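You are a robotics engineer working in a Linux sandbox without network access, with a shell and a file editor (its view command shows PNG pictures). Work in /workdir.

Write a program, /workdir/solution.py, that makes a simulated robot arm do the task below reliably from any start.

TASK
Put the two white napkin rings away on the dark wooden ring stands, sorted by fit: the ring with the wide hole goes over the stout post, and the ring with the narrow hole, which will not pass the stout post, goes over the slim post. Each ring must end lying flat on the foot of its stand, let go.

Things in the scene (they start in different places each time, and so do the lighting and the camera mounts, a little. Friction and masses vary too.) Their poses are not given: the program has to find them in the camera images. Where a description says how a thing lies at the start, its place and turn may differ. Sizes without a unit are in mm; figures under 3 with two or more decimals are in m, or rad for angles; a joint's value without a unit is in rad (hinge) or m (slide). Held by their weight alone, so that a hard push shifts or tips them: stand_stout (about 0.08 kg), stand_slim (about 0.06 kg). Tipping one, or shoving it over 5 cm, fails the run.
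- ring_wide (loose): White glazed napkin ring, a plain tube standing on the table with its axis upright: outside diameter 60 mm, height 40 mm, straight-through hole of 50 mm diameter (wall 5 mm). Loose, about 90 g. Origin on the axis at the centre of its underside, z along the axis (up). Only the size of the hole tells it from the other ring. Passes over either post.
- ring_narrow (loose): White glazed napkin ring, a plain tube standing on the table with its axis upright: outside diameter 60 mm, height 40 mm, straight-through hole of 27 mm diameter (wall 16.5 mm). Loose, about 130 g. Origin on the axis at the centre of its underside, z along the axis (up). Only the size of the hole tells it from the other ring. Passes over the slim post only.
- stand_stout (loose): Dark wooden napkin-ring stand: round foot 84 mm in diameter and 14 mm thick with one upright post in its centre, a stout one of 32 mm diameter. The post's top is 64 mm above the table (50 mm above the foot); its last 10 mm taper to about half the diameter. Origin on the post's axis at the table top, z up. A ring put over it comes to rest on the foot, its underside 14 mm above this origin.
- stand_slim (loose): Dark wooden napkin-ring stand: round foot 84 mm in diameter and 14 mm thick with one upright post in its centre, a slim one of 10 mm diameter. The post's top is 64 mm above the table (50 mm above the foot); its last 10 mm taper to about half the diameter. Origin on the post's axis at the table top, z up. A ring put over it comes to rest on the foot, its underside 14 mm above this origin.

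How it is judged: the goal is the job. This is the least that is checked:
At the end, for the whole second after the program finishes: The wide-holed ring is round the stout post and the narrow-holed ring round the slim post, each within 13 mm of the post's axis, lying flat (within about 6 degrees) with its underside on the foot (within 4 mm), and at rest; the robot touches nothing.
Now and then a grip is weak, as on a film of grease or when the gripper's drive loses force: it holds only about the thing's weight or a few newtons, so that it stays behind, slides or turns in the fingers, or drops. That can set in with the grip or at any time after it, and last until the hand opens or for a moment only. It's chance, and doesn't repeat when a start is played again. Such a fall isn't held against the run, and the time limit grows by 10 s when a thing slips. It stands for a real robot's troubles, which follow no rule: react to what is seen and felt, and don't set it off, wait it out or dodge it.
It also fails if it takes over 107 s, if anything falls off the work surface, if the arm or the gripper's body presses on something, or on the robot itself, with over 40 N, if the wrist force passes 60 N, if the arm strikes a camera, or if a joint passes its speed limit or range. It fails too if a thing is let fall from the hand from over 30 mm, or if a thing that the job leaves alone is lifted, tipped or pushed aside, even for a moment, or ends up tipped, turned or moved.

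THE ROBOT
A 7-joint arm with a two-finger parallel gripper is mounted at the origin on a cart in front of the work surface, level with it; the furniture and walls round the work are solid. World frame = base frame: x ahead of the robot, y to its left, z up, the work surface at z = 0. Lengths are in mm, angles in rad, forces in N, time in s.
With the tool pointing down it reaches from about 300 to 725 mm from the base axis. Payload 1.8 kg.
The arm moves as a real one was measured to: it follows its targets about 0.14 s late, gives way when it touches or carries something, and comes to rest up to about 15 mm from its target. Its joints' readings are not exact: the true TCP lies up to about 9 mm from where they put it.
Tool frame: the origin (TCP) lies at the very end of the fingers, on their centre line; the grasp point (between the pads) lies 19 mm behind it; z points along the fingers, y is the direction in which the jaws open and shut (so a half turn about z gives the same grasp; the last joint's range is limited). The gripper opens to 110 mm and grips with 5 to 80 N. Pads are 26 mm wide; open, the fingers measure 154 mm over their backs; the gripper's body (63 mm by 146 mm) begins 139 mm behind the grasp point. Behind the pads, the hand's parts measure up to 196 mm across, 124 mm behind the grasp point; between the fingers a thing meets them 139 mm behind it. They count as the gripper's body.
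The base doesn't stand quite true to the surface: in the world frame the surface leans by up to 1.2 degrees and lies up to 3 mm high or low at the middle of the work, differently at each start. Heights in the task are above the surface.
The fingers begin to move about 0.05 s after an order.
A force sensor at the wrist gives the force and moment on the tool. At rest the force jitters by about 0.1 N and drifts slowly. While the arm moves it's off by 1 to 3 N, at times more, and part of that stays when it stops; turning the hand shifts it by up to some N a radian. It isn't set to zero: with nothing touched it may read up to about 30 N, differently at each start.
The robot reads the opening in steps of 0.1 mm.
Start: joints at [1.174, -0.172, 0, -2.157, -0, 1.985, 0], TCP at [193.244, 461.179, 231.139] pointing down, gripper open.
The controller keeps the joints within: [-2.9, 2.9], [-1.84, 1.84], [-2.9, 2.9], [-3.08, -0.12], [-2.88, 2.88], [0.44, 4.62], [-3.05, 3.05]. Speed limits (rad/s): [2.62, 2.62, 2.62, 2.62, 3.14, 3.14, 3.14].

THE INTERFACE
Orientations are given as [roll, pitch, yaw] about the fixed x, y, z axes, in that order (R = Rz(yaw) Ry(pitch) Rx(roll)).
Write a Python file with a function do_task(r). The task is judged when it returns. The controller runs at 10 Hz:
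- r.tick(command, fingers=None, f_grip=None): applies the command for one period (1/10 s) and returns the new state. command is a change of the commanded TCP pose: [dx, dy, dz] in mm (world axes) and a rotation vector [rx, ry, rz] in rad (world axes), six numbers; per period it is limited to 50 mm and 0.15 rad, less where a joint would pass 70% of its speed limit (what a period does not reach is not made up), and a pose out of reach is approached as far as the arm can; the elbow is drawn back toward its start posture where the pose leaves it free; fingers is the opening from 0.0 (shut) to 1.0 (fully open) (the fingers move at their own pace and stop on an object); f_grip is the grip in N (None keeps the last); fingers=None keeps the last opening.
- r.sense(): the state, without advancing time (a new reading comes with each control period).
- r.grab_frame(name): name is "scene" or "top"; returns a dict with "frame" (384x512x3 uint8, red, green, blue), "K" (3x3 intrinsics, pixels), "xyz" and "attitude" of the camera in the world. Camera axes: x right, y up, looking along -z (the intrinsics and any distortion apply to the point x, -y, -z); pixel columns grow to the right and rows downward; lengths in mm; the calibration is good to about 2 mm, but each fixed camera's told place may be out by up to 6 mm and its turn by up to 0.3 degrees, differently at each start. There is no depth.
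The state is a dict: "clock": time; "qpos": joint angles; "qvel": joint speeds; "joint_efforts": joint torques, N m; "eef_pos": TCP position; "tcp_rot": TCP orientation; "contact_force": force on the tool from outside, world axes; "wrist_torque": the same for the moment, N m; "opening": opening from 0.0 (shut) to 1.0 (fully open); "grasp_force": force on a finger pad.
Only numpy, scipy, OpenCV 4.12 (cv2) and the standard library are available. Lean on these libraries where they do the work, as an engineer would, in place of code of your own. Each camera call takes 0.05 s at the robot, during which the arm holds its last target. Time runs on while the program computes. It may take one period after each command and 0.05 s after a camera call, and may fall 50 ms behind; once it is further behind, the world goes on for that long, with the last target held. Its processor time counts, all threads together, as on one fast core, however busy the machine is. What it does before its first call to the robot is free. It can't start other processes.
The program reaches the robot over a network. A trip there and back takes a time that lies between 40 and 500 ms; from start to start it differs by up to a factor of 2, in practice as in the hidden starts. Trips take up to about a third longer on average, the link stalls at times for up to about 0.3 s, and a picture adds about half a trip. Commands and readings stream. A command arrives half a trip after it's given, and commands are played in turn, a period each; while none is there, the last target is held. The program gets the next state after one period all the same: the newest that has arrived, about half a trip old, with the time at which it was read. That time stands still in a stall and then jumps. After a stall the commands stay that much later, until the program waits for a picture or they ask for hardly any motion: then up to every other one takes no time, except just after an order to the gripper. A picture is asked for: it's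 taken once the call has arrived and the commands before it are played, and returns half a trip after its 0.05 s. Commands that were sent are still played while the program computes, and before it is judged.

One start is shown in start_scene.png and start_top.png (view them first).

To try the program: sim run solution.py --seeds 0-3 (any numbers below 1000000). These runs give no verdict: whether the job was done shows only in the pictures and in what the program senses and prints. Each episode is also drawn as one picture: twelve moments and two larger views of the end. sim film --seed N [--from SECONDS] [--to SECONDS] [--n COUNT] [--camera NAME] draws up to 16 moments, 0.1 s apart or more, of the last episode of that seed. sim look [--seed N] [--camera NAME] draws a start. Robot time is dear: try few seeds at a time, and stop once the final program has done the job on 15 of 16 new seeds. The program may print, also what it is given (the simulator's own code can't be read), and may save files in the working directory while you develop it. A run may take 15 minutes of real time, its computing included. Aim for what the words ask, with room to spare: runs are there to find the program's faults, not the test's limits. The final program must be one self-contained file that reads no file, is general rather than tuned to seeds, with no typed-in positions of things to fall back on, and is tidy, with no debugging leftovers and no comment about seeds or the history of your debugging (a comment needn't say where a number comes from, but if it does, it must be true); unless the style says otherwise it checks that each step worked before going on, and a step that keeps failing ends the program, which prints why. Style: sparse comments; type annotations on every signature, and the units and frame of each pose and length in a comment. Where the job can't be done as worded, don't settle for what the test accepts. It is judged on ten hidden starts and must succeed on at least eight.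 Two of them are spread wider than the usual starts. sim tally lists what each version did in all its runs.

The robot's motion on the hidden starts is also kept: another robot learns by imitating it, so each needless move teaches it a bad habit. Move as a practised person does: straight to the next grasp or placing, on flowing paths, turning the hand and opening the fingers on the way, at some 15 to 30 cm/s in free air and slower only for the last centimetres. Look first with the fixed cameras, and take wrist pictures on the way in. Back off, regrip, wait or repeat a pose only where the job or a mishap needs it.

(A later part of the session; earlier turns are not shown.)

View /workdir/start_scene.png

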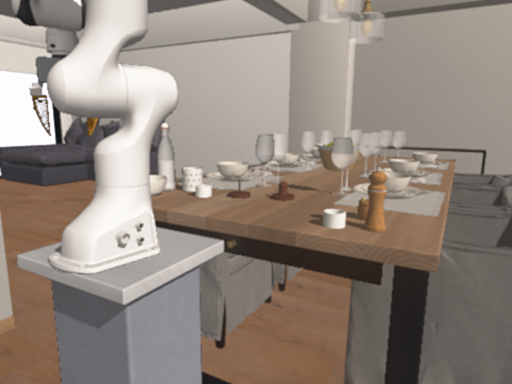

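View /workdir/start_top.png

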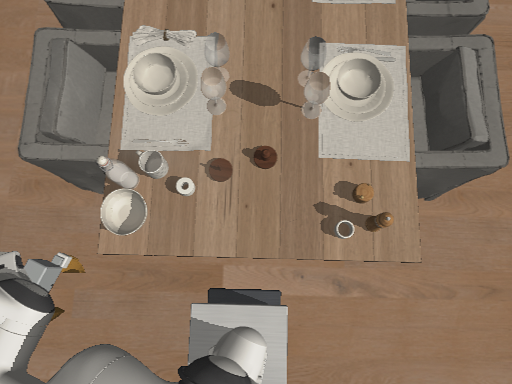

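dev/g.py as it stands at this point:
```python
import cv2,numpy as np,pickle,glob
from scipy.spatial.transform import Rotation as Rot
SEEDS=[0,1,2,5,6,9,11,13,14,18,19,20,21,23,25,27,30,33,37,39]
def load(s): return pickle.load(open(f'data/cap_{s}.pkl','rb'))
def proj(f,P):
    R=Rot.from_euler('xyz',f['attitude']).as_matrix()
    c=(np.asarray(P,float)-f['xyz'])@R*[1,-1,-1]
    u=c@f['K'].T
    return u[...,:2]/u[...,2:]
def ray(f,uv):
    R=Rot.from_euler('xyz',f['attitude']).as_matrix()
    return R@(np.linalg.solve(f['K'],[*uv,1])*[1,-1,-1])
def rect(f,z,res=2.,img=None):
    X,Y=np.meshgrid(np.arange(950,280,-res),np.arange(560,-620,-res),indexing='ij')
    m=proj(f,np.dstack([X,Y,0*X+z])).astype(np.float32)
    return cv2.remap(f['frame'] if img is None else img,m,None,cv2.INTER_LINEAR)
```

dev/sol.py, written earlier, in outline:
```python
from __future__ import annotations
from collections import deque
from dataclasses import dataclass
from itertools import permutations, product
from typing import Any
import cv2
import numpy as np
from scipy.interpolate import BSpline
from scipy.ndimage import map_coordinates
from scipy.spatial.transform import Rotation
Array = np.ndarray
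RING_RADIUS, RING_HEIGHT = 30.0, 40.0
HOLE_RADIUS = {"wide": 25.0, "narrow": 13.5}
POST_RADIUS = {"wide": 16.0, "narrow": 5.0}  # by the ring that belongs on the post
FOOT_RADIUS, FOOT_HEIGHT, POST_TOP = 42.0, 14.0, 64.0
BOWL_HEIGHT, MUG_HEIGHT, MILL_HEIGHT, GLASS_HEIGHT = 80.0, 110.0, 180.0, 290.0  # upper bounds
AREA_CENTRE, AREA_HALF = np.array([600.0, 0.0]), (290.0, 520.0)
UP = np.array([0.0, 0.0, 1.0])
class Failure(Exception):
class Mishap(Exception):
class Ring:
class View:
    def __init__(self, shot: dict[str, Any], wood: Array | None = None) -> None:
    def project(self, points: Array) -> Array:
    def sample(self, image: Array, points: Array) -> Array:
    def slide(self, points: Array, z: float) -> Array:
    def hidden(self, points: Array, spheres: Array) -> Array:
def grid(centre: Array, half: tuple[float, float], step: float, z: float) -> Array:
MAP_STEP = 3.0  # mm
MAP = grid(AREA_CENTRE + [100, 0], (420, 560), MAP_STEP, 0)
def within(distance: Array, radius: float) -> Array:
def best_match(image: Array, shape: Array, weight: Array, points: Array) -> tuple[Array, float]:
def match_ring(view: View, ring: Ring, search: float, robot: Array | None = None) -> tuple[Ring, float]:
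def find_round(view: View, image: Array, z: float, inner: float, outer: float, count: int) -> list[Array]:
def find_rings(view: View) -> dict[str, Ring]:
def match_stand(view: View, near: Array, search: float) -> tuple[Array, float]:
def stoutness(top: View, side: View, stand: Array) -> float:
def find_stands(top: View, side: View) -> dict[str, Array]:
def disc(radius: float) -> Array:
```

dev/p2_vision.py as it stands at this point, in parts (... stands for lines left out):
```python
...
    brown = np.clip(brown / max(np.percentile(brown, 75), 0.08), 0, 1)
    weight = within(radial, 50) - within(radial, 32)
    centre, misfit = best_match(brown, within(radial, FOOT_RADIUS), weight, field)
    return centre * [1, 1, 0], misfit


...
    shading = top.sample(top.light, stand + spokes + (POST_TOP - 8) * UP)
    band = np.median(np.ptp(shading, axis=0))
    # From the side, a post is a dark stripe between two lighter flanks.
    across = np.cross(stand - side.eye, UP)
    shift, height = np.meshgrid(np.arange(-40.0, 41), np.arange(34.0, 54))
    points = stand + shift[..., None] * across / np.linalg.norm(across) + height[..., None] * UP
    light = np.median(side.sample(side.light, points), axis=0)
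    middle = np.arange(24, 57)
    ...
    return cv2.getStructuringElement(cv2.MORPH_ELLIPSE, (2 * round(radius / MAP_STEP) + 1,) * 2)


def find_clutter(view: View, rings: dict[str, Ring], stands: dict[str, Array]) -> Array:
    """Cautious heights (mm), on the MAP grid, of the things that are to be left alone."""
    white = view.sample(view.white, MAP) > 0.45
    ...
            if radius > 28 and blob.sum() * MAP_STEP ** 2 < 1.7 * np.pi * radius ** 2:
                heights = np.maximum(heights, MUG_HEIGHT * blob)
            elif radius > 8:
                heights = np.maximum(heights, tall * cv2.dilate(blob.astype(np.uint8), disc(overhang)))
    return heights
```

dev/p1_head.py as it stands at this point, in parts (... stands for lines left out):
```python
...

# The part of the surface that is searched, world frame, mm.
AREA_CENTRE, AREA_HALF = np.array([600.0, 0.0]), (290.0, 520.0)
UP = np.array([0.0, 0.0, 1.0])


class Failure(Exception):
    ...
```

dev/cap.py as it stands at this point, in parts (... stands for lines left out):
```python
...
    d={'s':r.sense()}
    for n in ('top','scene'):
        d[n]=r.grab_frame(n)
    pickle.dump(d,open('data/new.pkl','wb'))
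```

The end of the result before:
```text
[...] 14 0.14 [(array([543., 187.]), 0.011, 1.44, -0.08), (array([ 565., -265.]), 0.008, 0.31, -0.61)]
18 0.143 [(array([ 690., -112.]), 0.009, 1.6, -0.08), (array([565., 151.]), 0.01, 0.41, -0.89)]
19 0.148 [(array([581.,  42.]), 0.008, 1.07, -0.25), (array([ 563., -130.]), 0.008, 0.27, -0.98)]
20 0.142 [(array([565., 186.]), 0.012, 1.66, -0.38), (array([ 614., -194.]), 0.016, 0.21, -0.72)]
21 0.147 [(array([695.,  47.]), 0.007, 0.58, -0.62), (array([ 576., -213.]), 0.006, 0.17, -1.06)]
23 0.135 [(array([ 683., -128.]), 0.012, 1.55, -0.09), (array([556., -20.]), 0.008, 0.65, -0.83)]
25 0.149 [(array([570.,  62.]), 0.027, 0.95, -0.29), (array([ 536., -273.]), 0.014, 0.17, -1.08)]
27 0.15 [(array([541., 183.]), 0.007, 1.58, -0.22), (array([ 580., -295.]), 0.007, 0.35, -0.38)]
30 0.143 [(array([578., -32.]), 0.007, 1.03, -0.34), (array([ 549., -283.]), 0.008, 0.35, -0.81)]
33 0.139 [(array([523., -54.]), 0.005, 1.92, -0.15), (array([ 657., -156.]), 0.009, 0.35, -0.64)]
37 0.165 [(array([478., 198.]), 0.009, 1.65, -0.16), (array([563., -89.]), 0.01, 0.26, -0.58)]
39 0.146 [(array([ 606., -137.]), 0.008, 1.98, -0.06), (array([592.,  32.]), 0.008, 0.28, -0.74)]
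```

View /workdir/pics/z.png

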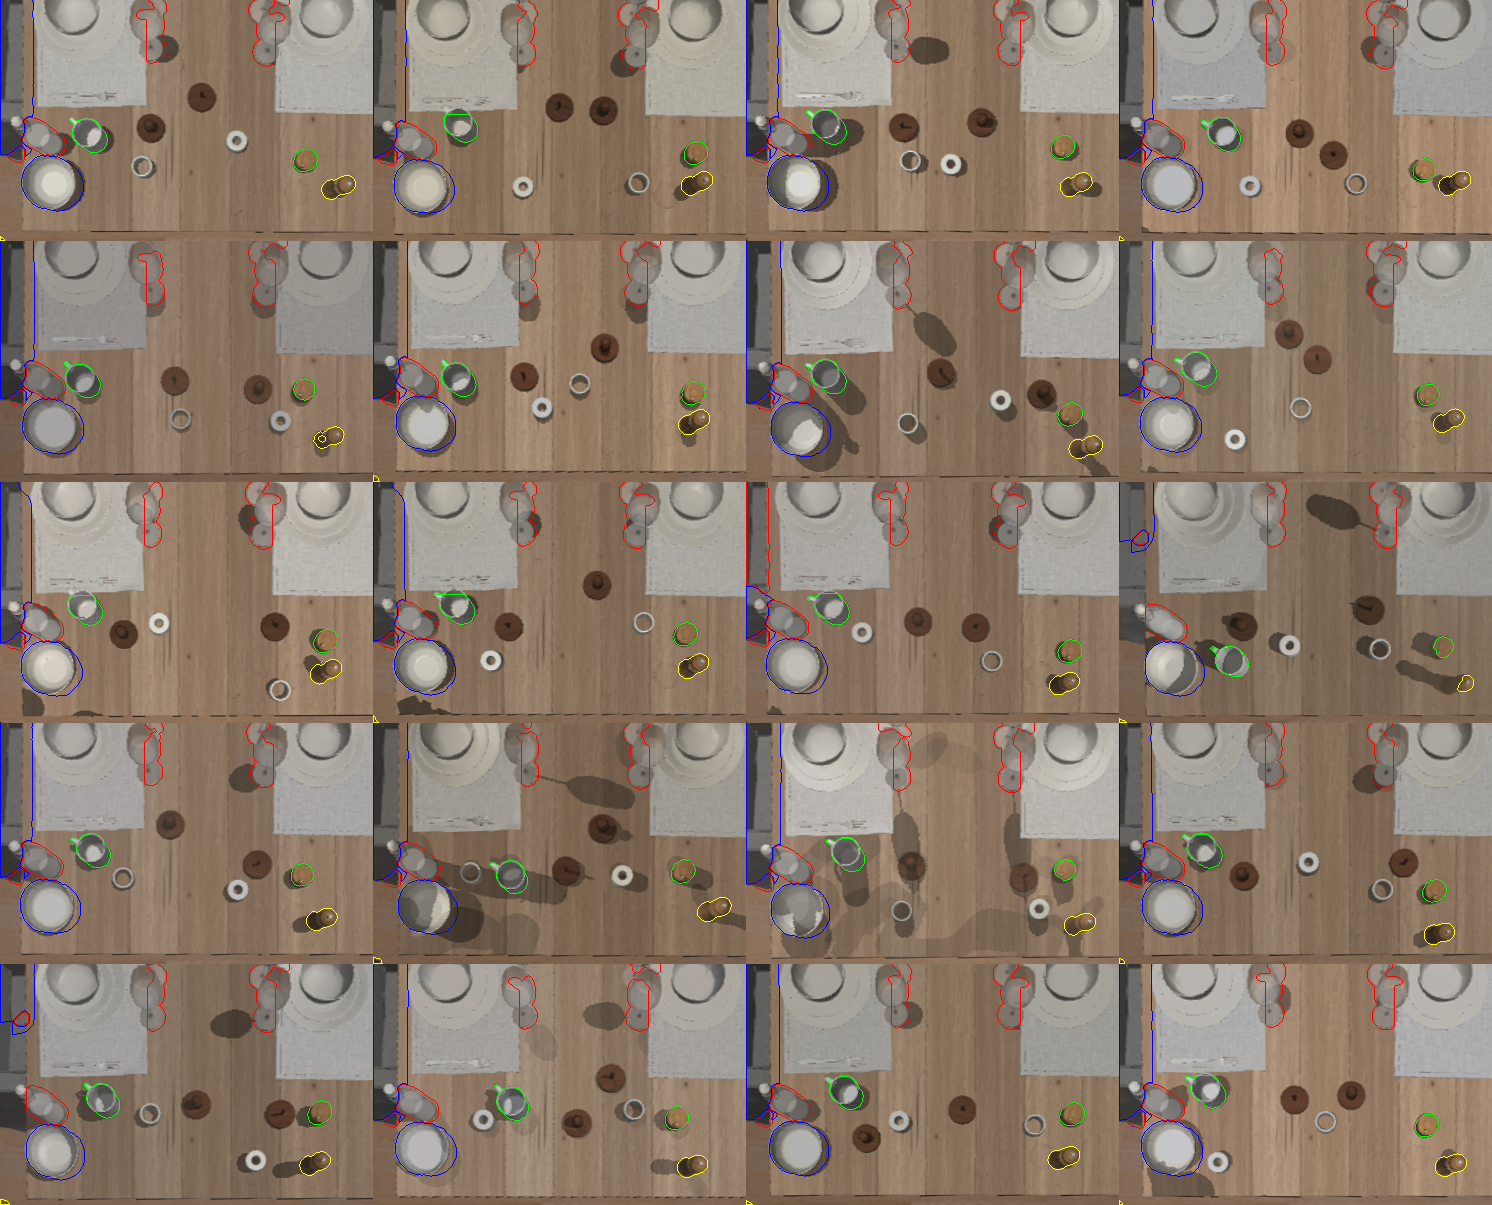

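```bash
cd /workdir; python3 - <<'E'
s=open('dev/p2_vision.py').read()
s=s.replace('''disc(overhang)))
    return heights
''','''disc(overhang)))
                if mask is amber:  # in raking light only the mill's head keeps its colour
                    outline = MAP[blob]
                    head = view.slide(outline[np.linalg.norm(outline - view.eye, axis=1).argmax()], 145)
                    heights = raised(heights, head - 20 * unit((head - view.eye) * LEVEL), 28, tall)
    return heights


def find_lost_ring(view: View, kind: str, known: Array, stands: dict[str, Array], robot: Array) -> Ring | None:
    """The ring, standing or on its side, among the white things off the `known` mask on MAP."""
    fresh = (view.sample(view.white, MAP) > 0.5) & ~known
    fresh[fresh] = ~view.hidden(MAP[fresh], robot)
    fresh = cv2.morphologyEx(fresh.astype(np.uint8), cv2.MORPH_CLOSE, disc(6))
    count, labels, stats, _ = cv2.connectedComponentsWithStats(fresh)
    fits = []
    for label in range(1, count):
        if not 500 < stats[label, cv2.CC_STAT_AREA] * MAP_STEP ** 2 < 5000:
            continue
        spot = view.slide(MAP[labels == label].mean(0), RING_RADIUS)
        threaded = any(np.linalg.norm((spot - stand) * LEVEL) < 20 for stand in stands.values())
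        base = spot * LEVEL + threaded * FOOT_HEIGHT * UP
        guesses = [Ring(kind, base + RING_HEIGHT / 2 * UP)]
        guesses += [Ring(kind, spot, axis) for axis in np.arange(0, np.pi, np.pi / 24)]
        fits += [match_ring(view, guess, 14, robot) for guess in guesses]
    ring, misfit = min(fits, key=lambda fit: fit[1], default=(None, 1.0))
    return ring if misfit < MAX_MISFIT else None
''')
s=s.replace('''def find_clutter''','''def raised(heights: Array, centre: Array, radius: float, height: float) -> Array:
    """The height map with an upright cylinder added (world frame, mm)."""
    inside = (MAP[..., 0] - centre[0]) ** 2 + (MAP[..., 1] - centre[1]) ** 2 < radius ** 2
    return np.maximum(heights, height * inside)


def find_clutter''')
s=s.replace('''def grid(''','''def unit(vector: Array) -> Array:
    return vector / max(np.linalg.norm(vector), 1e-9)


def grid(''')
s=s.replace("across = np.cross(stand - side.eye, UP)","across = unit(np.cross(stand - side.eye, UP))").replace("across / np.linalg.norm(across)","across").replace("centre * [1, 1, 0]","centre * LEVEL").replace("> 0.12:","> MAX_MISFIT:").replace("> 0.15:","> MAX_MISFIT:")
open('dev/p2_vision.py','w').write(s)
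s=open('dev/p1_head.py').read()
s=s.replace("UP = np.array([0.0, 0.0, 1.0])\n","""UP, LEVEL = np.array([0.0, 0.0, 1.0]), np.array([1.0, 1.0, 0.0])
MAX_MISFIT = 0.12

# The robot. A pose is the TCP's [x, y, z, roll, pitch, yaw] in the world frame, mm and rad.
HOME_JOINTS = np.array([1.174, -0.172, 0, -2.157, 0, 1.985, 0])
JOINT_LOW = np.array([-2.9, -1.84, -2.9, -3.08, -2.88, 0.44, -3.05])
JOINT_HIGH = np.array([2.9, 1.84, 2.9, -0.12, 2.88, 4.62, 3.05])
JOINT_SPEED = np.array([2.62, 2.62, 2.62, 2.62, 3.14, 3.14, 3.14])  # rad/s
TOOL_LENGTH = 348.3  # from the last joint's frame to the TCP, mm
FULL_OPENING = 110.0  # mm
PERIOD = 0.1  # s
GRIP = 25.0  # N
FREE_SPEED, NEAR_SPEED, THREAD_SPEED = 280.0, 70.0, 45.0  # mm/s
HOVER = POST_TOP + 20  # height of a ring's underside while it is aimed, mm
""")
open('dev/p1_head.py','w').write(s)
E
cat > dev/p3_plan.py <<'E'
# ---------------------------------------------------------------- robot model

def joint_frames(q: Array) -> Array:
    """World frames (..., 7, 4, 4; mm) of the joints."""
    a, d = np.array([0, 0, 0, 82.5, -82.5, 0, 88]), np.array([333, 0, 316, 0, 384, 0, 0])
    sa = np.array([0, -1, 1, 1, -1, 1, 1])
    ca, c, s, o = 1 - abs(sa), np.cos(q), np.sin(q), np.zeros_like(q)
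    frames = np.stack([c, -s, o, o + a, s * ca, c * ca, o - sa, o - sa * d,
                       s * sa, c * sa, o + ca, o + ca * d, o, o, o, o + 1], -1).reshape(*q.shape, 4, 4)
    for i in range(1, 7):
        frames[..., i, :, :] = frames[..., i - 1, :, :] @ frames[..., i, :, :]
    return frames


def attitude(poses: Array) -> Array:
    """Tool-to-world rotation matrices of poses."""
    return Rotation.from_euler("xyz", poses[..., 3:]).as_matrix()


def servo_step(q: Array, poses: Array, pull: float) -> tuple[Array, Array]:
    """One step of joints (n, 7) toward poses (n, 6), with the elbow drawn home as the controller
    draws it. Also returns the pose error before the step (m and rad)."""
    frames = joint_frames(q)
    axes, origins = frames[..., :3, 2], frames[..., :3, 3]
    tcp = origins[:, -1] + TOOL_LENGTH * axes[:, -1]
    turn = Rotation.from_matrix(attitude(poses) @ frames[:, -1, :3, :3].swapaxes(1, 2)).as_rotvec()
    error = np.c_[(poses[:, :3] - tcp) / 1000, turn]
    columns = np.concatenate([np.cross(axes, tcp[:, None] - origins) / 1000, axes], -1)
    jacobian = columns.swapaxes(1, 2)
    home = pull * (HOME_JOINTS - q) * [0, 1, 1, 1, 1, 1, 0]
    rest = error[..., None] - jacobian @ home[..., None]
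    step = home + (columns @ np.linalg.solve(jacobian @ columns + 1e-4 * np.eye(6), rest))[..., 0]
    step /= np.maximum(abs(step).max(1, keepdims=True) / 0.4, 1)
    return q + step, np.linalg.norm(error, axis=1)


def reach(poses: Array) -> tuple[Array, Array]:
    """Joint angles for poses (n, 6), and which of them are well within the arm's range."""
    bearing = np.arctan2(poses[:, 1], poses[:, 0])
    q = np.tile([0, 0.2, 0, -2.3, 0, 2.5, 0], (len(poses), 1))
    q[:, 0], q[:, 6] = bearing, bearing - poses[:, 5]
    for i in range(1, 19):
        q, error = servo_step(q, poses * [1, 1, 1, 1, min(i / 6, 1), 1], 0.25)
    return q, (error < 0.005) & ((q > JOINT_LOW + 0.15) & (q < JOINT_HIGH - 0.15)).all(1)


def hand_spheres(opening: float) -> Array:
    """Spheres (x, y, z, radius; tool frame, mm) that fill the hand at an opening (mm)."""
    spheres = []
    for depth, side, edge in product((5, 17, 30, 45, 62, 82, 104, 126, 146), (-1, 1), (-1, 1)):
        half = np.interp(depth, [0, 38, 100], [2, 11, 21.5])
        spheres.append([edge * np.clip(17 - half, 0, 7), side * (opening / 2 + half), -depth, max(half, 7)])
    spheres += [[0, y, z, 37] for y in (-48, -16, 16, 48) for z in (-184, -210)]
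    spheres += [[0, 0, z, 48] for z in (-270, -310, -350, -390)]
    return np.array(spheres + [[62, 34, -276, 29], [34, 62, -276, 29]])


def placed(spheres: Array, rotations: Array, origins: Array) -> Array:
    """Spheres (m, 4) carried into the world by frames (..., 3, 3) at origins (..., 3); mm."""
    centres = spheres[:, :3] @ rotations.swapaxes(-1, -2) + origins[..., None, :]
    return np.concatenate([centres, np.broadcast_to(spheres[:, 3:], centres[..., :1].shape)], -1)


def robot_spheres(q: Array, hand: Array) -> Array:
    """World spheres (..., m, 4; mm) of the hand, the wrist and the forearm."""
    forearm = np.array([[0, 0, 0, 56], [0, 78, 0, 54], [0, 85, -60, 44], [0, 72, -120, 48],
                        [0, 25, -180, 60], [0, 0, -240, 62], [0, 0, -310, 66], [0, 0, -384, 85]], float)
    frames = joint_frames(q)
    return np.concatenate([placed(spheres, frames[..., i, :3, :3], frames[..., i, :3, 3])
                           for i, spheres in ((6, hand + [0, 0, TOOL_LENGTH, 0]), (4, forearm))], -2)


# ---------------------------------------------------------------- planning

class Obstacles:
    """Distance fields of a height map on the MAP grid."""

    def __init__(self, heights: Array) -> None:
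        self.layers = []
        for height in np.unique(heights[heights > 0]):
            free = (heights < height).astype(np.uint8)
            outside, inside = (cv2.distanceTransform(m, cv2.DIST_L2, 5) for m in (free, 1 - free))
            self.layers.append((height, (outside - inside - 0.5) * MAP_STEP))

    def clearance(self, spheres: Array) -> Array:
        """Least gap (mm) of each set of world spheres (n, m, 4) to the things and the robot's base."""
        x, y, z, radius = np.moveaxis(spheres.astype(np.float32), -1, 0)
        cells = np.stack([y - MAP[0, 0, 1], x - MAP[0, 0, 0]], -1).astype(np.float32) / MAP_STEP
        columns = [(420.0, np.hypot(x, y) - 110)]
        columns += [(height, cv2.remap(field, cells, None, cv2.INTER_LINEAR, borderValue=200))
                    for height, field in self.layers]
        gaps = [np.where((side > 0) & (z > top), np.hypot(side, z - top), np.maximum(side, z - top))
                for top, side in columns]
        return (np.min(gaps, axis=0) - radius).min(-1)


@dataclass
class Options:
    """Hand poses at one place, with their joint angles, clearance (mm) and cost."""
    poses: Array
    joints: Array
    clearance: Array
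    cost: Array


def rate_poses(poses: Array, centre: Array, lift: float, obstacles: Obstacles, view: View,
               sight: float) -> Options:
    """Rate poses that hold a ring at a centre (world, mm): by their clearance, and, with weight
    `sight`, by how much of the ring the robot hides when all is raised by `lift` mm."""
    joints, reachable = reach(poses + np.r_[lift * UP, 0, 0, 0])
    clearance = obstacles.clearance(robot_spheres(joints, hand_spheres(92)) - np.r_[lift * UP, 0])
    turn = np.linspace(0, 2 * np.pi, 16, endpoint=False)
    rim = centre + (lift + RING_HEIGHT / 2) * UP + 27 * np.c_[np.cos(turn), np.sin(turn), 0 * turn]
    hidden = view.hidden(rim, robot_spheres(joints, hand_spheres(2 * RING_RADIUS))).mean(-1)
    cost = (0.012 * np.maximum(30 - clearance, 0) ** 2 + np.maximum(10 - clearance, 0)
            + sight * np.maximum(hidden - 0.2, 0) + 0.7 * abs(poses[:, 4]) + 1000 * ~reachable)
    return Options(poses, joints, clearance, cost)


def grasp_poses(ring: Ring) -> Array:
    """Poses that grip a ring from outside. One on its side is gripped with so much lean that a
    quarter turn about the jaws' axis stands it up."""
    bearing = np.arctan2(ring.centre[1], ring.centre[0])
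    if ring.axis is None:
        base = ring.centre - RING_HEIGHT / 2 * UP
        pitches, yaws = (-0.62, -0.45, -0.25, 0, 0.25, 0.45, 0.62), bearing + np.linspace(-2.6, 2.6, 27)
    else:
        base = ring.centre - RING_RADIUS * UP
        pitches, yaws = (-0.95, -0.78, -0.62, 0.62, 0.78, 0.95), bearing + wrap(ring.axis - bearing + np.array([0, np.pi]))
    pitch, yaw = (a.ravel() for a in np.meshgrid(pitches, yaws))
    ahead = -12 * np.sin(pitch)
    tips = base + np.c_[ahead * np.cos(yaw), ahead * np.sin(yaw), 12 + 11 * abs(np.sin(pitch))]
    return np.c_[tips, np.full_like(yaw, np.pi), pitch, yaw]


def seat_poses(ring: Ring, grasps: Array, seat: Array) -> tuple[Array, Array]:
    """Poses that put a ring's centre upright at `seat` (world, mm), and for each the pitch of the
    grasps it follows from."""
    grasps = grasps[np.unique(grasps[:, 4], return_index=True)[1]]
    holds = np.einsum("nji,nj->ni", attitude(grasps), ring.centre - grasps[:, :3])
    yaws = np.arctan2(seat[1], seat[0]) + np.linspace(-2.6, 2.6, 27)
    index, yaw = (a.ravel() for a in np.meshgrid(np.arange(len(grasps)), yaws))
    pitch = grasps[index, 4]
    upright = pitch if ring.axis is None else pitch - np.sign(pitch) * np.pi / 2
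    poses = np.c_[np.zeros((len(yaw), 3)), np.full_like(yaw, np.pi), upright, yaw]
    poses[:, :3] = seat - np.einsum("nij,nj->ni", attitude(poses), holds[index])
    return poses, pitch


def wrap(angle: Array) -> Array:
    return (angle + np.pi) % (2 * np.pi) - np.pi


def joint_travel(a: Array, b: Array) -> Array:
    return np.linalg.norm((a - b) * [1.5, 1.5, 0.5, 1.5, 1, 1, 1], axis=-1)


def arc(start: Array, goal: Array, rise: float, drop: float, bow: float) -> Array:
    """Poses along a curve that leaves upward by `rise`, swings aside by `bow` and comes down by
    `drop` (all mm). The hand turns in the middle part."""
    up = np.r_[UP, 0, 0, 0]
    aside = np.r_[unit(np.cross(UP, goal[:3] - start[:3])), 0, 0, 0]
    out, back = start + rise * up, goal + drop * up
    corners = [start, start + 0.2 * rise * up, out, (out + back) / 2 + bow * aside, back,
               goal + 0.2 * drop * up, goal]
    curve = BSpline(np.r_[0, 0, np.arange(6), 5, 5], np.array(corners), 2)(np.linspace(0, 5, 200))
    return resample(curve, path_length(curve), 40)


def path_length(poses: Array) -> Array:
    """Running length (mm) of a path, a radian of turn counting as 200 mm."""
    steps = np.linalg.norm(np.diff(poses, axis=0) * [1, 1, 1, 200, 200, 200], axis=1)
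    return np.r_[0, np.cumsum(steps + 1e-6)]


def resample(poses: Array, along: Array, count: int) -> Array:
    """`count` poses evenly spaced in the measure `along`."""
    return np.column_stack([np.interp(np.linspace(0, along[-1], count), along, c) for c in poses.T])


def trace(path: Array, q: Array) -> Array:
    """The joint angles that the controller will take along a path, starting from q."""
    joints = [servo_step(servo_step(q[None], path[:1], 0)[0], path[:1], 0)[0]]
    for pose in path[1:]:
        joints.append(servo_step(joints[-1], pose[None], 0.05)[0])
    return np.concatenate(joints)


def timed(path: Array, joints: Array) -> Array:
    """One pose a period along a path: brisk in free air, slow for the last centimetres."""
    length = path_length(path)
    step = length[1]
    rate = (abs(np.gradient(joints, axis=0)) / (0.4 * JOINT_SPEED)).max(1)
    bend = np.linalg.norm(np.gradient(np.gradient(path[:, :3], axis=0), axis=0), axis=1)
    speed = np.minimum(step / np.maximum(rate, 1e-6), step * np.sqrt(800 / np.maximum(bend, 1e-6)))
    speed = np.minimum(speed, np.where(length[-1] - length < 25, NEAR_SPEED, FREE_SPEED))
    speed[[0, -1]] = 10
    speed = np.sqrt((speed ** 2 + 2 * 500 * abs(length[:, None] - length)).min(1))
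    clock = np.r_[0, np.cumsum(2 * np.diff(length) / (speed[1:] + speed[:-1]))]
    return resample(path, clock, int(np.ceil(clock[-1] / PERIOD)) + 1)[1:]


def plan_path(start: Array, goal: Array, q: Array, hand: Array, obstacles: Obstacles,
              rise: float, drop: float) -> Array:
    """The shortest clear arc between two poses, as one pose a period. `hand` holds the spheres in
    the tool frame; `rise` and `drop` are the least ones allowed (mm)."""
    shapes = product(rise + np.array([0, 40, 90, 160]), drop + np.array([0, 40, 90, 160]), (0, -70, 70, -150, 150))
    paths = sorted((arc(start, goal, *shape) for shape in shapes), key=lambda path: path_length(path)[-1])
    tried = []
    for path in paths:
        gap = obstacles.clearance(placed(hand, attitude(path), path[:, :3]))
        length = path_length(path)
        wanted = np.minimum(np.minimum(gap[0] + 0.1 * length, gap[-1] + 0.1 * length[::-1]) - 3, 28)
        slack = (gap - wanted).min()
        if slack >= 0:
            joints = trace(path, q)
            slack = (obstacles.clearance(robot_spheres(joints, hand)) - wanted).min()
            if slack >= 0:
                return timed(path, joints)
        tried.append((slack, path))
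    slack, path = max(tried, key=lambda pair: pair[0])
    if slack < -20:
        raise Failure("there is no clear path")
    return timed(path, trace(path, q))


E
cat > dev/p4_act.py <<'E'
# ---------------------------------------------------------------- motion

class Arm:
    """Streams poses to the robot and trims away its sag and friction lag."""

    def __init__(self, robot: Any) -> None:
        self.robot = robot
        self.state = robot.sense()
        self.target = np.r_[self.state["eef_pos"], np.pi, self.state["tcp_rot"][1:]]
        self.trim = np.zeros(6)
        self.sent = self.target.copy()
        self.history = deque([(self.target, self.trim)] * 9, maxlen=9)

    @property
    def pose(self) -> Array:
        """The measured pose, its angles kept next to the target's."""
        return np.r_[self.state["eef_pos"], self.target[3:] + wrap(self.state["tcp_rot"] - self.target[3:])]

    @property
    def opening(self) -> float:
        """mm"""
        return self.state["opening"] * FULL_OPENING

    def step(self, target: Array, opening: float | None = None, learn: Array | float = 1.0) -> None:
        """Aim at a pose for one period. `opening` is in mm; `learn` masks the axes that are trimmed."""
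        command = target + self.trim
        turn = Rotation.from_matrix(attitude(command) @ attitude(self.sent).T).as_rotvec()
        fingers = None if opening is None else opening / FULL_OPENING
        self.state = self.robot.tick(np.r_[command[:3] - self.sent[:3], turn], fingers, GRIP)
        self.target, self.sent = target, command
        self.history.append((target, self.trim))
        # Readings trail the commands by 3 to 8 periods: compare with the nearest of those targets.
        past = np.array([pose for pose, _ in self.history])[:6]
        if path_length(past)[-1] < 75:
            errors = resample(past, np.arange(6), 26) - self.pose
            error = errors[np.linalg.norm(errors * [1, 1, 1, 200, 200, 200], axis=1).argmin()]
            self.trim = self.trim + 0.4 * learn * (self.history[3][1] + error - self.trim)

    def settle(self, tolerance: float) -> None:
        """Hold on, for a second at most, until the TCP is within `tolerance` mm sideways of the target."""
        for _ in range(10):
            error = self.pose[:3] - self.target[:3]
            if np.hypot(*error[:2]) < tolerance and abs(error[2]) < 8:
                return
            self.step(self.target, learn=SIDEWAYS)

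    def glide(self, goal: Array, speed: float) -> None:
        """Move straight to a nearby pose at a mean speed in mm/s."""
        start = self.target
        count = int(np.ceil(path_length(np.array([start, goal]))[-1] / speed / PERIOD))
        for share in np.linspace(0, np.pi, count + 1)[1:]:
            self.step(start + (goal - start) * (1 - np.cos(share)) / 2)

    def move_fingers(self, opening: float) -> None:
        """Order an opening (mm) and give the fingers the time to get there."""
        for _ in range(3):
            self.step(self.target, opening, learn=0.0)

    def shoot(self, camera: str) -> dict[str, Any]:
        """A picture. All commands are played by then, so the state matches it."""
        shot = self.robot.grab_frame(camera)
        self.state = self.robot.sense()
        self.history.extend([self.history[-1]] * 9)
        return shot


# ---------------------------------------------------------------- the job

@dataclass
class Transfer:
    """How one ring goes to its stand: poses, finger openings there (mm) and the last joint angles."""
    grasp: Array
    seat: Array
    grasp_opening: float
    seat_opening: float
    joints: Array
    cost: float


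class Job:
    def __init__(self, robot: Any) -> None:
        self.arm = Arm(robot)
        self.home = self.arm.target
        self.top = View(self.arm.shoot("top"))
        self.rings = find_rings(self.top)
        self.stands = find_stands(self.top, View(self.arm.shoot("scene")))
        self.clutter = find_clutter(self.top, self.rings, self.stands)
        self.bias = np.zeros(3)  # the TCP as the top camera has it, less its reading; world, mm
        self.hold = np.zeros(3)  # centre of the held ring; tool frame, mm

    def run(self) -> None:
        for kind, transfer in self.schedule():
            for _ in range(4):
                try:
                    self.pick(kind, transfer)
                    self.place(kind, transfer)
                    break
                except Mishap as mishap:
                    print(f"{kind} ring: {mishap}")
                self.recover(kind)
                if self.is_seated(self.rings[kind]):
                    break
                transfer = self.choose(kind, self.rings, self.arm.state["qpos"])
            else:
                raise Failure(f"the {kind} ring could not be put away in four tries")
        self.arm.glide(self.arm.target + 80 * LIFT, 130)

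    def seated(self, kind: str) -> Ring:
        return Ring(kind, self.stands[kind] + (FOOT_HEIGHT + RING_HEIGHT / 2) * UP)

    def is_seated(self, ring: Ring) -> bool:
        return ring.axis is None and np.linalg.norm(ring.centre - self.seated(ring.kind).centre) < 13

    def obstacles(self, rings: list[Ring], clear_of: Array | None = None) -> Obstacles:
        """The clutter, these rings, and the stands but for one round the world point `clear_of` (mm)."""
        heights = self.clutter
        for stand in self.stands.values():
            if clear_of is None or np.linalg.norm((stand - clear_of) * LEVEL) > 20:
                heights = raised(heights, stand, FOOT_RADIUS, FOOT_HEIGHT)
                heights = raised(heights, stand, max(POST_RADIUS.values()), POST_TOP)
        for ring in rings:
            upright = ring.axis is None
            top = ring.centre[2] + (RING_HEIGHT / 2 if upright else RING_RADIUS)
            heights = raised(heights, ring.centre, RING_RADIUS + 4 * (not upright), top)
        return Obstacles(heights)

    def schedule(self) -> list[tuple[str, Transfer]]:
        """The order of the rings that costs least, with their transfers."""
        plans = []
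        for first, second in permutations(self.rings):
            one = self.choose(first, self.rings, self.arm.state["qpos"])
            two = self.choose(second, {**self.rings, first: self.seated(first)}, one.joints)
            plans.append([(first, one), (second, two)])
        return min(plans, key=lambda plan: sum(transfer.cost for _, transfer in plan))

    def choose(self, kind: str, rings: dict[str, Ring], q: Array) -> Transfer:
        """The best pair of grasp and seating pose for a ring, coming from joint angles q."""
        ring, seat = rings[kind], self.seated(kind).centre
        others = [other for other in rings.values() if other is not ring]
        grasps = rate_poses(grasp_poses(ring), ring.centre, 0, self.obstacles(others, ring.centre), self.top, 2)
        poses, pitches = seat_poses(ring, grasps.poses, seat)
        seats = rate_poses(poses, seat, HOVER - FOOT_HEIGHT, self.obstacles(others, seat), self.top, 10)
        cost = ((grasps.cost + joint_travel(grasps.joints, q))[:, None] + seats.cost
                + joint_travel(grasps.joints[:, None], seats.joints))
        cost[grasps.poses[:, 4, None] != pitches] = np.inf
        i, j = np.unravel_index(cost.argmin(), cost.shape)
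        openings = np.clip(92 + np.array([grasps.clearance[i], seats.clearance[j]]) - 16, [86, 74], [108, 88])
        trace_log("choose", kind, grasps.poses[i], seats.poses[j], grasps.clearance[i], seats.clearance[j], grasps.cost[i], seats.cost[j], cost[i, j])
        return Transfer(grasps.poses[i], seats.poses[j], *openings, seats.joints[j], float(cost[i, j]))

    def travel(self, goal: Array, hand: Array, obstacles: Obstacles, rise: float, drop: float,
               opening: float | None) -> None:
        """Follow a clear arc to a pose, setting an opening (mm) on the way, or with None carrying a ring."""
        arm = self.arm
        path = plan_path(arm.target, goal, arm.state["qpos"], hand, obstacles, rise, drop)
        start, force = arm.target, arm.state["contact_force"]
        for pose in path:
            clear = np.linalg.norm(pose[:3] - start[:3]) > 70 or np.linalg.norm(pose[:3] - goal[:3]) < 70
            arm.step(pose, opening if clear else None)
            if opening is None:
                self.check_grip()
            if np.linalg.norm(arm.state["contact_force"] - force) > 18:
                if opening is None:
                    raise Failure("the hand ran into something while it carried a ring")
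                raise Mishap("the hand ran into something")

    def check_grip(self) -> None:
        if self.arm.opening < 45:
            raise Mishap("it slipped from the fingers")

    def held_centre(self) -> Array:
        """Where the top camera should find the held ring's centre; world, mm."""
        return self.arm.pose[:3] + attitude(self.arm.pose) @ self.hold + self.bias

    def look(self) -> tuple[View, Array]:
        """A top picture and the robot's spheres (world, mm) in it."""
        view = View(self.arm.shoot("top"), self.top.wood)
        return view, robot_spheres(self.arm.state["qpos"], hand_spheres(self.arm.opening)) + np.r_[self.bias, 0]

    def sight_held(self, kind: str, axis: float | None = None) -> bool:
        """Correct `bias` and `hold` from a picture of the held ring, if it can be made out."""
        view, robot = self.look()
        self.check_grip()
        expected = self.held_centre()
        ring, misfit = match_ring(view, Ring(kind, expected, axis), 22, robot)
        trace_log("sight", kind, ring.centre - expected, misfit * 100, self.arm.pose - self.arm.target, self.arm.opening, view=view, ring=ring, expected=expected, robot=robot)
        if misfit > MAX_MISFIT:
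            return False
        # The jaws centre the ring, so an error along their axis is the arm's, not the grasp's.
        tool = attitude(self.arm.pose)
        error = tool.T @ (ring.centre - expected)
        self.bias = self.bias + tool[:, 1] * error[1] * LEVEL
        self.hold = self.hold + error * [1, 0, 1]
        return True

    def pick(self, kind: str, transfer: Transfer) -> None:
        arm, ring = self.arm, self.rings[kind]
        rise = 70 if arm.target[2] < 70 else 0
        self.travel(transfer.grasp - np.r_[self.bias, 0, 0, 0], hand_spheres(max(transfer.grasp_opening, 88)),
                    self.obstacles(list(self.rings.values())), rise, 80, transfer.grasp_opening)
        arm.settle(4)
        if arm.pose[2] - arm.target[2] > 18:
            raise Mishap("the fingers did not get down round it")
        arm.move_fingers(0)
        self.hold = attitude(arm.pose).T @ (ring.centre - self.bias - arm.pose[:3]) * [1, 0, 1]
        self.sight_held(kind, ring.axis)
        if arm.opening > 66 or arm.state["grasp_force"] < GRIP / 2:
            raise Mishap("the grip is not firm")

    def over_stand(self, kind: str, pose: Array, height: float) -> Array:
        """The pose, moved so that the held ring is over its post with its underside at `height` (mm)."""
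        centre = self.stands[kind] + (height + RING_HEIGHT / 2) * UP
        return np.r_[centre - self.bias - attitude(pose) @ self.hold, pose[3:]]

    def place(self, kind: str, transfer: Transfer) -> None:
        arm = self.arm
        hand = np.vstack([hand_spheres(2 * RING_RADIUS), np.r_[self.hold, 36]])
        others = [ring for ring in self.rings.values() if ring.kind != kind]
        self.travel(self.over_stand(kind, transfer.seat, HOVER), hand, self.obstacles(others), 100, 35, None)
        # After a miss, the aim moves a little each way along and across the jaws (tool frame, mm).
        for shift in ((0, 0), (0, 0), (0, 8), (0, -8), (8, 0), (-8, 0)):
            self.sight_held(kind)
            nudge = np.r_[attitude(transfer.seat)[:, :2] @ shift * LEVEL, 0, 0, 0]
            aim = self.over_stand(kind, transfer.seat, HOVER - 5) + nudge
            arm.glide(aim, THREAD_SPEED)
            arm.settle(3)
            if self.lower() < FOOT_HEIGHT + 28:
                break
            print(f"{kind} ring: it met the top of the post")
            arm.glide(aim + 5 * LIFT, NEAR_SPEED)
        else:
            raise Failure(f"the {kind} ring does not pass its post")
        arm.move_fingers(transfer.seat_opening)
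        view, robot = self.look()
        ring, misfit = match_ring(view, self.seated(kind), 20, robot)
        trace_log("seated", kind, ring.centre - self.seated(kind).centre, misfit * 100, arm.opening, view=view, ring=ring, expected=self.seated(kind).centre, robot=robot)
        if misfit > MAX_MISFIT or not self.is_seated(ring):
            raise Mishap("it is not seen on its stand")
        self.rings[kind] = ring

    def lower(self) -> float:
        """Lower the held ring until it bears on something; returns its underside's height there (mm)."""
        arm = self.arm
        free = arm.state["contact_force"][2]
        underside = (attitude(arm.target) @ self.hold)[2] - RING_HEIGHT / 2
        while arm.state["contact_force"][2] - free < 4 and arm.target[2] + underside > FOOT_HEIGHT - 25:
            speed = THREAD_SPEED if arm.target[2] + underside > FOOT_HEIGHT else THREAD_SPEED / 3
            arm.step(arm.target - speed * PERIOD * LIFT, learn=SIDEWAYS)
            self.check_grip()
        touch = arm.pose[2]
        trace_log("touch", touch + underside, arm.target[2] + underside, arm.pose - arm.target, arm.state["contact_force"][2] - free)
        arm.step(np.r_[arm.target[:2], touch, arm.target[3:]], learn=0.0)
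        return touch + underside

    def recover(self, kind: str) -> None:
        """Let go, and find the ring again once it lies still, backing away if the robot hides it."""
        arm = self.arm
        others = [ring for ring in self.rings.values() if ring.kind != kind]
        known = self.top.sample(self.top.white, MAP) > 0.4
        known &= self.top.sample(self.top.white, MAP) > 0.4
        arm.move_fingers(88)
        raise Failure("todo")


def do_task(r: Any) -> None:
    try:
        Job(r).run()
    except Failure as failure:
        print(f"Stopped: {failure}.")
E
sed -i 's/^MAX_MISFIT = 0.12/LIFT, SIDEWAYS = np.array([0, 0, 1.0, 0, 0, 0]), np.array([1, 1, 0.0, 1, 1, 1])  # axes of a pose\nMAX_MISFIT = 0.12/' dev/p1_head.py
cat > dev/p5_dbg.py <<'E'


import pickle, time
LOG = []; TICKS = []; ARM = [None]
def trace_log(*a, **k):
    np.set_printoptions(precision=1, suppress=True, linewidth=200)
    t = ARM[0].state['clock'] if ARM[0] else 0
    print('%.1f' % t, *[(np.r_[x[:3], np.degrees(x[4:])] if isinstance(x, np.ndarray) and len(x) == 6 else round(float(x), 1) if isinstance(x, (float, np.floating)) else x) for x in a])
    if k:
        v = k.pop('view'); r = k.pop('ring')
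        LOG.append((a[0], v.shot, v.wood, (r.kind, r.centre, r.axis), k))
_vi = View.__init__
def _v(self, shot, wood=None): _vi(self, shot, wood); self.shot = shot
View.__init__ = _v
_st = Arm.step
def _s(self, *a, **k):
    ARM[0] = self; _st(self, *a, **k); TICKS.append((self.target, self.trim, self.state))
Arm.step = _s
_do = do_task
def do_task(r):
    try: _do(r)
    finally:
        print('end', ARM[0].state['clock'] if ARM[0] else None)
        pickle.dump((LOG, TICKS), open('data/new.pkl', 'wb'))
E
cat > dev/mk.sh <<'E'
cat dev/p1_head.py dev/p2_vision.py dev/p3_plan.py dev/p4_act.py dev/p5_dbg.py > dev/sol.py
E
sh dev/mk.sh
cat > dev/t2.py <<'E'
from g import *
import sol,time,sys
from sol import *
class Fake:
    def __init__(s,d): s.d=d
    def sense(s): return s.d['s']
    def grab_frame(s,n): return s.d[n]
tl=sol.trace_log
for s in SEEDS:
    t=time.process_time();j=Job(Fake(load(s)));t1=time.process_time();L=[];sol.trace_log=lambda *a:L.append(a)
    plan=j.schedule();t2=time.process_time()
    print('seed',s,'%.2f %.2f'%(t1-t,t2-t1))
    cur=j.arm.target;q=j.arm.state['qpos']
    for k,tr in plan:
        for a in L:
            if a[2] is not None and a[-1]==tr.cost: tl(*a)
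        t=time.process_time()
        p=plan_path(cur,tr.grasp,q,hand_spheres(tr.grasp_opening),j.obstacles(list(j.rings.values())),70 if cur[2]<70 else 0,80);t1=time.process_time()
        q=trace(p,q)[-1];j.hold=attitude(tr.grasp).T@(j.rings[k].centre-tr.grasp[:3])
        p2=plan_path(tr.grasp,j.over_stand(k,tr.seat,HOVER),q,np.vstack([hand_spheres(60),np.r_[j.hold,36]]),j.obstacles([r for r in j.rings.values() if r.kind!=k]),100,35)
        q=trace(p2,q)[-1];cur=tr.seat;j.rings[k]=j.seated(k)
        print('      ticks',len(p),len(p2),'zmax',p[:,2].max().round(),p2[:,2].max().round(),'cpu %.2f %.2f'%(t1-t,time.process_time()-t1),q,q-tr.joints)
E
OMP_NUM_THREADS=1 python3 dev/t2.py
```

```text
seed 0 0.15 0.24
0.0 choose wide [494.1 126.8  14.7  14.3  49. ] [615.4 103.1  28.7  14.3  78.5] 31.3 78.1 0.2 0.2 2.7
      ticks 27 18 zmax 229.0 130.0 cpu 0.03 0.04 [ 0.4  0.4 -0.2 -1.7 -0.2  2.  -1. ] [ 0.1  0.  -0.1 -0.   0.   0.  -0. ]
0.0 choose narrow [ 568.8 -153.8   16.8   25.8   65.6] [708.9 -50.1  30.8  25.8  99.5] 84.5 35.6 0.3 0.3 1.9
      ticks 23 20 zmax 98.0 132.0 cpu 0.03 0.04 [ 0.2  0.6 -0.1 -1.6 -0.4  2.1 -1.4] [-0. -0.  0.  0. -0. -0.  0.]
seed 1 0.16 0.24
0.0 choose narrow [436.1  98.1  18.4  35.5  82.3] [679.9  -7.3  32.4  35.5 114.5] 47.0 63.7 0.4 0.4 3.2
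      ticks 27 23 zmax 229.0 134.0 cpu 0.03 0.04 [ 0.5  0.4 -0.3 -1.9 -0.7  2.3 -1.3] [ 0.1  0.  -0.1 -0.   0.   0.  -0. ]
0.0 choose wide [ 444.8 -238.6   18.4   35.5   52.8] [ 669.6 -139.8   32.4   35.5  103.3] 92.6 54.9 0.4 0.4 2.7
      ticks 27 23 zmax 101.0 134.0 cpu 0.03 0.04 [ 0.2  0.4 -0.2 -1.9 -0.7  2.3 -1.3] [-0. -0.  0.  0. -0. -0.  0.]
seed 2 0.16 0.24
0.0 choose wide [510.8  61.   14.7  14.3  41.4] [ 630.3 -149.5   28.7   14.3   55.7] 38.8 63.3 0.2 0.2 3.1
      ticks 30 21 zmax 229.0 130.0 cpu 0.04 0.04 [ 0.1  0.5 -0.3 -1.6 -0.1  2.  -1.1] [ 0.1  0.  -0.2 -0.   0.1  0.  -0.1]
0.0 choose narrow [499.  -59.3  16.8  25.8  39.5] [616.8  82.8  30.8  25.8  88.3] 49.8 72.4 0.3 0.3 2.2
      ticks 20 21 zmax 98.0 132.0 cpu 0.03 0.04 [ 0.4  0.5 -0.  -1.7 -0.4  2.  -1. ] [-0.1 -0.   0.1  0.  -0.  -0.   0. ]
seed 5 0.15 0.22
0.0 choose narrow [436.8 159.   14.7  14.3  43.1] [531.6 -85.8  28.7  14.3  36.9] 69.1 60.4 0.2 0.2 2.6
      ticks 25 22 zmax 229.0 130.0 cpu 0.03 0.04 [ 0.2  0.3 -0.3 -2.  -0.1  2.  -0.7] [ 0.3  0.  -0.3 -0.   0.1  0.  -0.1]
0.0 choose wide [ 441.9 -154.3   16.8   25.8   38.6] [599.3  11.8  30.8  25.8  93.3] 62.5 47.8 0.3 0.3 1.9
      ticks 19 23 zmax 98.0 132.0 cpu 0.03 0.04 [ 0.3  0.3 -0.  -1.9 -0.5  2.1 -1.1] [-0.1 -0.   0.1  0.  -0.  -0.   0. ]
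seed 6 0.16 0.24
0.0 choose wide [459.5  12.1  16.8  25.8  47.8] [ 553.3 -218.5   30.8   25.8   59.2] 35.6 57.8 0.3 0.3 3.1
      ticks 30 21 zmax 229.0 132.0 cpu 0.03 0.04 [ 0.1  0.4 -0.3 -1.8 -0.3  2.  -1. ] [ 0.2  0.  -0.2 -0.   0.1  0.  -0.1]
0.0 choose narrow [ 453.6 -283.1   18.4   35.5   60.5] [583.   27.3  32.4  35.5 106.5] 26.9 83.6 0.6 0.4 2.5
      ticks 19 26 zmax 100.0 134.0 cpu 0.03 0.04 [ 0.4  0.2 -0.  -2.1 -0.8  2.1 -1. ] [-0.1 -0.   0.1  0.  -0.  -0.   0. ]
seed 9 0.15 0.23
0.0 choose narrow [492.6  45.3  16.8  25.8  63.1] [593.   99.8  30.8  25.8  90.3] 34.5 66.8 0.3 0.3 2.8
      ticks 30 18 zmax 229.0 132.0 cpu 0.03 0.05 [ 0.5  0.4 -0.2 -1.8 -0.4  2.  -1. ] [ 0.  0. -0. -0.  0.  0. -0.]
0.0 choose wide [563.1 -67.7  18.4  35.5  74.1] [ 679.2 -143.    32.4   35.5   91.8] 38.7 59.4 0.4 0.4 1.8
      ticks 21 18 zmax 100.0 134.0 cpu 0.03 0.04 [ 0.3  0.6 -0.3 -1.7 -0.6  2.1 -1.2] [ 0.  0. -0. -0.  0.  0. -0.]
seed 11 0.15 0.23
0.0 choose wide [446.   65.7  16.8  25.8  54.7] [ 538.4 -330.5   30.8   25.8   60.6] 78.7 48.7 0.3 0.3 3.4
      ticks 28 27 zmax 229.0 132.0 cpu 0.03 0.04 [-0.   0.4 -0.4 -1.8 -0.3  2.1 -1.2] [ 0.2  0.  -0.2 -0.   0.1  0.  -0.1]
0.0 choose narrow [ 513.3 -204.5   16.8   25.8   59. ] [604.9 -30.2  30.8  25.8  89.3] 44.9 99.7 0.3 0.3 1.7
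      ticks 19 20 zmax 100.0 132.0 cpu 0.03 0.04 [ 0.2  0.3 -0.1 -1.9 -0.5  2.1 -1.1] [-0.1 -0.   0.1  0.  -0.  -0.   0. ]
seed 13 0.15 0.23
0.0 choose narrow [402.5 198.8  16.8  25.8  84.1] [643.9 -41.2  30.8  25.8  88.5] 36.4 37.7 0.3 0.3 3.0
      ticks 24 25 zmax 229.0 132.0 cpu 0.03 0.04 [ 0.4  0.5 -0.3 -1.7 -0.4  2.1 -1.2] [ 0.1  0.  -0.1 -0.   0.1  0.  -0. ]
0.0 choose wide [492.6   6.4  18.4  35.5  70.3] [724.3  41.9  32.4  35.5 118.4] 54.6 26.0 0.4 0.6 2.7
      ticks 20 23 zmax 100.0 134.0 cpu 0.03 0.04 [ 0.4  0.5 -0.2 -1.7 -0.7  2.2 -1.4] [-0.1 -0.   0.1  0.  -0.  -0.   0. ]
seed 14 0.15 0.23
0.0 choose narrow [568.8  73.8  16.8  25.8  88.1] [ 562.9 -269.8   30.8   25.8   66.5] 51.2 104.8 0.3 0.3 3.3
      ticks 31 26 zmax 229.0 132.0 cpu 0.04 0.05 [ 0.1  0.4 -0.4 -1.8 -0.4  2.1 -1.2] [ 0.2  0.  -0.2 -0.   0.1  0.  -0.1]
0.0 choose wide [ 369.  -280.7   18.4   35.5   55.3] [549.8 185.5  32.4  35.5 168. ] 53.8 25.3 0.4 0.7 3.6
      ticks 22 35 zmax 100.0 134.0 cpu 0.04 0.04 [ 0.3 -0.   0.1 -2.5 -1.3  2.8 -1.4] [-0.1  0.   0.1 -0.   0.   0.   0. ]
seed 18 0.14 0.23
0.0 choose narrow [457.3 196.8  14.7  14.3  23.3] [562.3 149.7  28.7  14.3  26.4] 30.6 32.4 0.3 0.2 2.6
      ticks 25 18 zmax 229.0 130.0 cpu 0.03 0.04 [ 0.4  0.4 -0.2 -1.7  0.   1.9 -0.2] [ 0.1  0.  -0.2  0.   0.1 -0.  -0. ]
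0.0 choose wide [ 567.3 -251.7   16.8   25.8   45.3] [ 689.3 -117.2   30.8   25.8   82.5] 61.5 46.4 0.3 0.3 2.3
      ticks 28 20 zmax 98.0 132.0 cpu 0.03 0.04 [ 0.1  0.6 -0.1 -1.5 -0.4  2.  -1.2] [-0.1 -0.   0.1  0.  -0.  -0.   0. ]
seed 19 0.14 0.20
0.0 choose narrow [540.3 201.6  14.7  14.3  55. ] [ 560.5 -131.6   28.7   14.3   32.8] 42.3 69.3 0.2 0.2 2.9
      ticks 27 25 zmax 229.0 130.0 cpu 0.03 0.04 [ 0.1  0.4 -0.3 -1.8 -0.1  2.  -0.7] [ 0.2  0.  -0.3 -0.   0.1  0.  -0.1]
0.0 choose wide [ 454.8 -178.1   16.8   25.8   36.4] [580.5  36.8  30.8  25.8  84.3] 49.6 119.4 0.3 0.3 1.9
      ticks 19 23 zmax 98.0 132.0 cpu 0.03 0.04 [ 0.3  0.3 -0.  -1.9 -0.5  2.  -1. ] [-0.1 -0.   0.1  0.  -0.  -0.   0. ]
seed 20 0.12 0.20
0.0 choose narrow [502.6  41.4  16.8  25.8  62.5] [ 612.6 -199.    30.8   25.8   74.1] 31.9 38.4 0.3 0.3 3.2
      ticks 31 22 zmax 229.0 132.0 cpu 0.03 0.04 [ 0.2  0.5 -0.3 -1.8 -0.4  2.1 -1.2] [ 0.1  0.  -0.2 -0.   0.1  0.  -0. ]
0.0 choose wide [ 488.2 -222.8   18.4   35.5   33.4] [560.6 191.4  32.4  35.5 -50.5] 36.2 31.9 0.4 0.9 3.7
      ticks 21 30 zmax 100.0 134.0 cpu 0.03 0.04 [ 0.1  0.6 -0.  -1.6  0.5  1.7  0.8] [ 0.2 -0.  -0.2  0.   0.1 -0.  -0.1]
seed 21 0.14 0.23
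0.0 choose wide [527.9 179.8  16.8  25.8  53.5] [695.5  41.8  30.8  25.8  95.5] 26.2 33.7 0.5 0.3 3.6
      ticks 27 22 zmax 229.0 132.0 cpu 0.03 0.04 [ 0.4  0.6 -0.2 -1.5 -0.4  2.  -1.3] [-0.  0.  0.  0. -0. -0. -0.]
0.0 choose narrow [ 498.3 -158.6   18.4   35.5  109. ] [ 579.2 -219.2   32.4   35.5  117.2] 26.7 62.4 0.6 0.4 3.7
      ticks 24 17 zmax 100.0 134.0 cpu 0.04 0.04 [ 0.1  0.1 -0.3 -2.3 -1.   2.6 -1.4] [ 0.2  0.  -0.2 -0.   0.   0.  -0. ]
seed 23 0.14 0.22
0.0 choose wide [544.4 260.9  14.7  14.3 -77.8] [ 680.3 -129.2   28.7   14.3   23.8] 30.9 36.8 1.8 0.2 7.0
      ticks 35 39 zmax 230.0 254.0 cpu 0.03 0.08 [-0.1  0.8 -0.1 -1.  -0.1  1.7 -0.5] [ 0.  0. -0.  0.  0. -0. -0.]
0.0 choose narrow [ 532.9 -188.2   16.8   25.8   38.3] [553.9 -24.8  30.8  25.8  66.7] 68.3 33.0 0.3 0.3 2.5
      ticks 20 20 zmax 98.0 132.0 cpu 0.03 0.04 [ 0.2  0.3  0.  -1.9 -0.4  1.9 -0.8] [-0.1 -0.   0.1  0.  -0.  -0.   0. ]
seed 25 0.14 0.23
0.0 choose wide [431.1  84.1  16.8  25.8  68.9] [570.7  56.8  30.8  25.8  97.9] 39.5 68.5 0.3 0.3 2.7
      ticks 27 19 zmax 229.0 132.0 cpu 0.03 0.04 [ 0.5  0.3 -0.2 -2.  -0.5  2.1 -1.1] [ 0.1  0.  -0.1 -0.   0.   0.  -0. ]
0.0 choose narrow [ 434.  -317.9   18.4   35.5   44.7] [ 533.  -279.3   32.4   35.5   64.7] 27.4 56.3 0.5 0.4 2.3
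      ticks 29 18 zmax 100.0 134.0 cpu 0.03 0.04 [ 0.   0.4 -0.3 -1.9 -0.6  2.  -1. ] [ 0.1  0.  -0.1 -0.   0.   0.  -0. ]
seed 27 0.14 0.21
0.0 choose wide [ 497.4 -233.8   18.4   35.5  101.5] [547.8 181.5  32.4  35.5 167.7] 28.4 25.9 0.5 0.6 4.7
      ticks 40 29 zmax 230.0 134.0 cpu 0.03 0.04 [ 0.4 -0.   0.  -2.5 -1.3  2.8 -1.4] [ 0.  0. -0. -0. -0.  0.  0.]
0.0 choose narrow [580.1 -15.8  18.4  35.5 136.4] [ 582.4 -301.5   32.4   35.5  110.6] 77.2 34.7 0.4 0.4 2.4
      ticks 22 23 zmax 101.0 134.0 cpu 0.04 0.04 [-0.1  0.2 -0.3 -2.2 -1.   2.6 -1.4] [ 0.1  0.  -0.1 -0.   0.   0.  -0. ]
seed 30 0.15 0.22
0.0 choose wide [542.4 102.5  14.7  14.3  56.8] [576.3 -34.4  28.7  14.3  54.1] 46.7 98.6 0.2 0.2 2.5
      ticks 29 18 zmax 229.0 130.0 cpu 0.03 0.04 [ 0.3  0.3 -0.3 -1.9 -0.1  2.  -0.9] [ 0.2  0.  -0.2 -0.   0.1  0.  -0.1]
0.0 choose narrow [ 402.  -207.6   18.4   35.5   30.7] [ 546.  -289.3   32.4   35.5   64.4] 50.6 51.6 0.4 0.4 2.1
      ticks 23 20 zmax 99.0 134.0 cpu 0.03 0.04 [-0.   0.4 -0.2 -1.8 -0.6  2.  -1. ] [ 0.  0. -0. -0.  0.  0. -0.]
seed 33 0.14 0.23
0.0 choose narrow [530.8 216.5  16.8  25.8 137.3] [ 657.  -161.2   30.8   25.8   89.8] 30.0 36.2 0.3 0.3 3.8
      ticks 29 39 zmax 229.0 291.0 cpu 0.03 0.09 [ 0.2  0.5 -0.3 -1.7 -0.4  2.2 -1.4] [ 0.1  0.  -0.1 -0.   0.1  0.  -0. ]
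0.0 choose wide [ 555.3 -223.5   16.8   25.8   58.8] [519.7 -58.1  30.8  25.8  51.4] 38.7 68.9 0.3 0.3 1.7
      ticks 20 19 zmax 100.0 132.0 cpu 0.03 0.04 [ 0.2  0.3 -0.2 -1.9 -0.3  1.9 -0.7] [ 0.1  0.  -0.1 -0.   0.   0.  -0. ]
seed 37 0.15 0.22
0.0 choose narrow [524.   91.9  16.8  25.8  79.2] [561.3 -93.9  30.8  25.8  71.2] 33.1 125.3 0.3 0.3 2.8
      ticks 29 20 zmax 229.0 132.0 cpu 0.03 0.04 [ 0.3  0.3 -0.3 -1.9 -0.4  2.  -1. ] [ 0.2  0.  -0.2 -0.   0.1  0.  -0. ]
0.0 choose wide [ 509.6 -304.    16.8   25.8   49.9] [473.7 195.1  30.8  25.8  34. ] 33.7 32.0 0.3 0.3 2.7
      ticks 22 30 zmax 100.0 132.0 cpu 0.03 0.04 [ 0.4  0.4  0.  -1.7 -0.1  1.7 -0.1] [-0.  0.  0.  0. -0. -0.  0.]
seed 39 0.13 0.21
0.0 choose narrow [402.4 251.1  14.7  14.3  78.1] [591.1  29.2  28.7  14.3  71.8] 34.1 65.8 0.2 0.2 2.5
      ticks 23 33 zmax 229.0 265.0 cpu 0.03 0.07 [ 0.4  0.3 -0.3 -1.9 -0.2  2.1 -1. ] [ 0.2  0.  -0.2 -0.   0.1  0.  -0. ]
0.0 choose wide [521.5 -66.2  16.8  25.8  85. ] [ 606.  -142.2   30.8   25.8   90.4] 23.5 107.7 0.8 0.3 2.4
      ticks 19 18 zmax 98.0 132.0 cpu 0.03 0.03 [ 0.2  0.3 -0.2 -2.  -0.5  2.2 -1.3] [ 0.1  0.  -0.1 -0.   0.   0.  -0. ]
```

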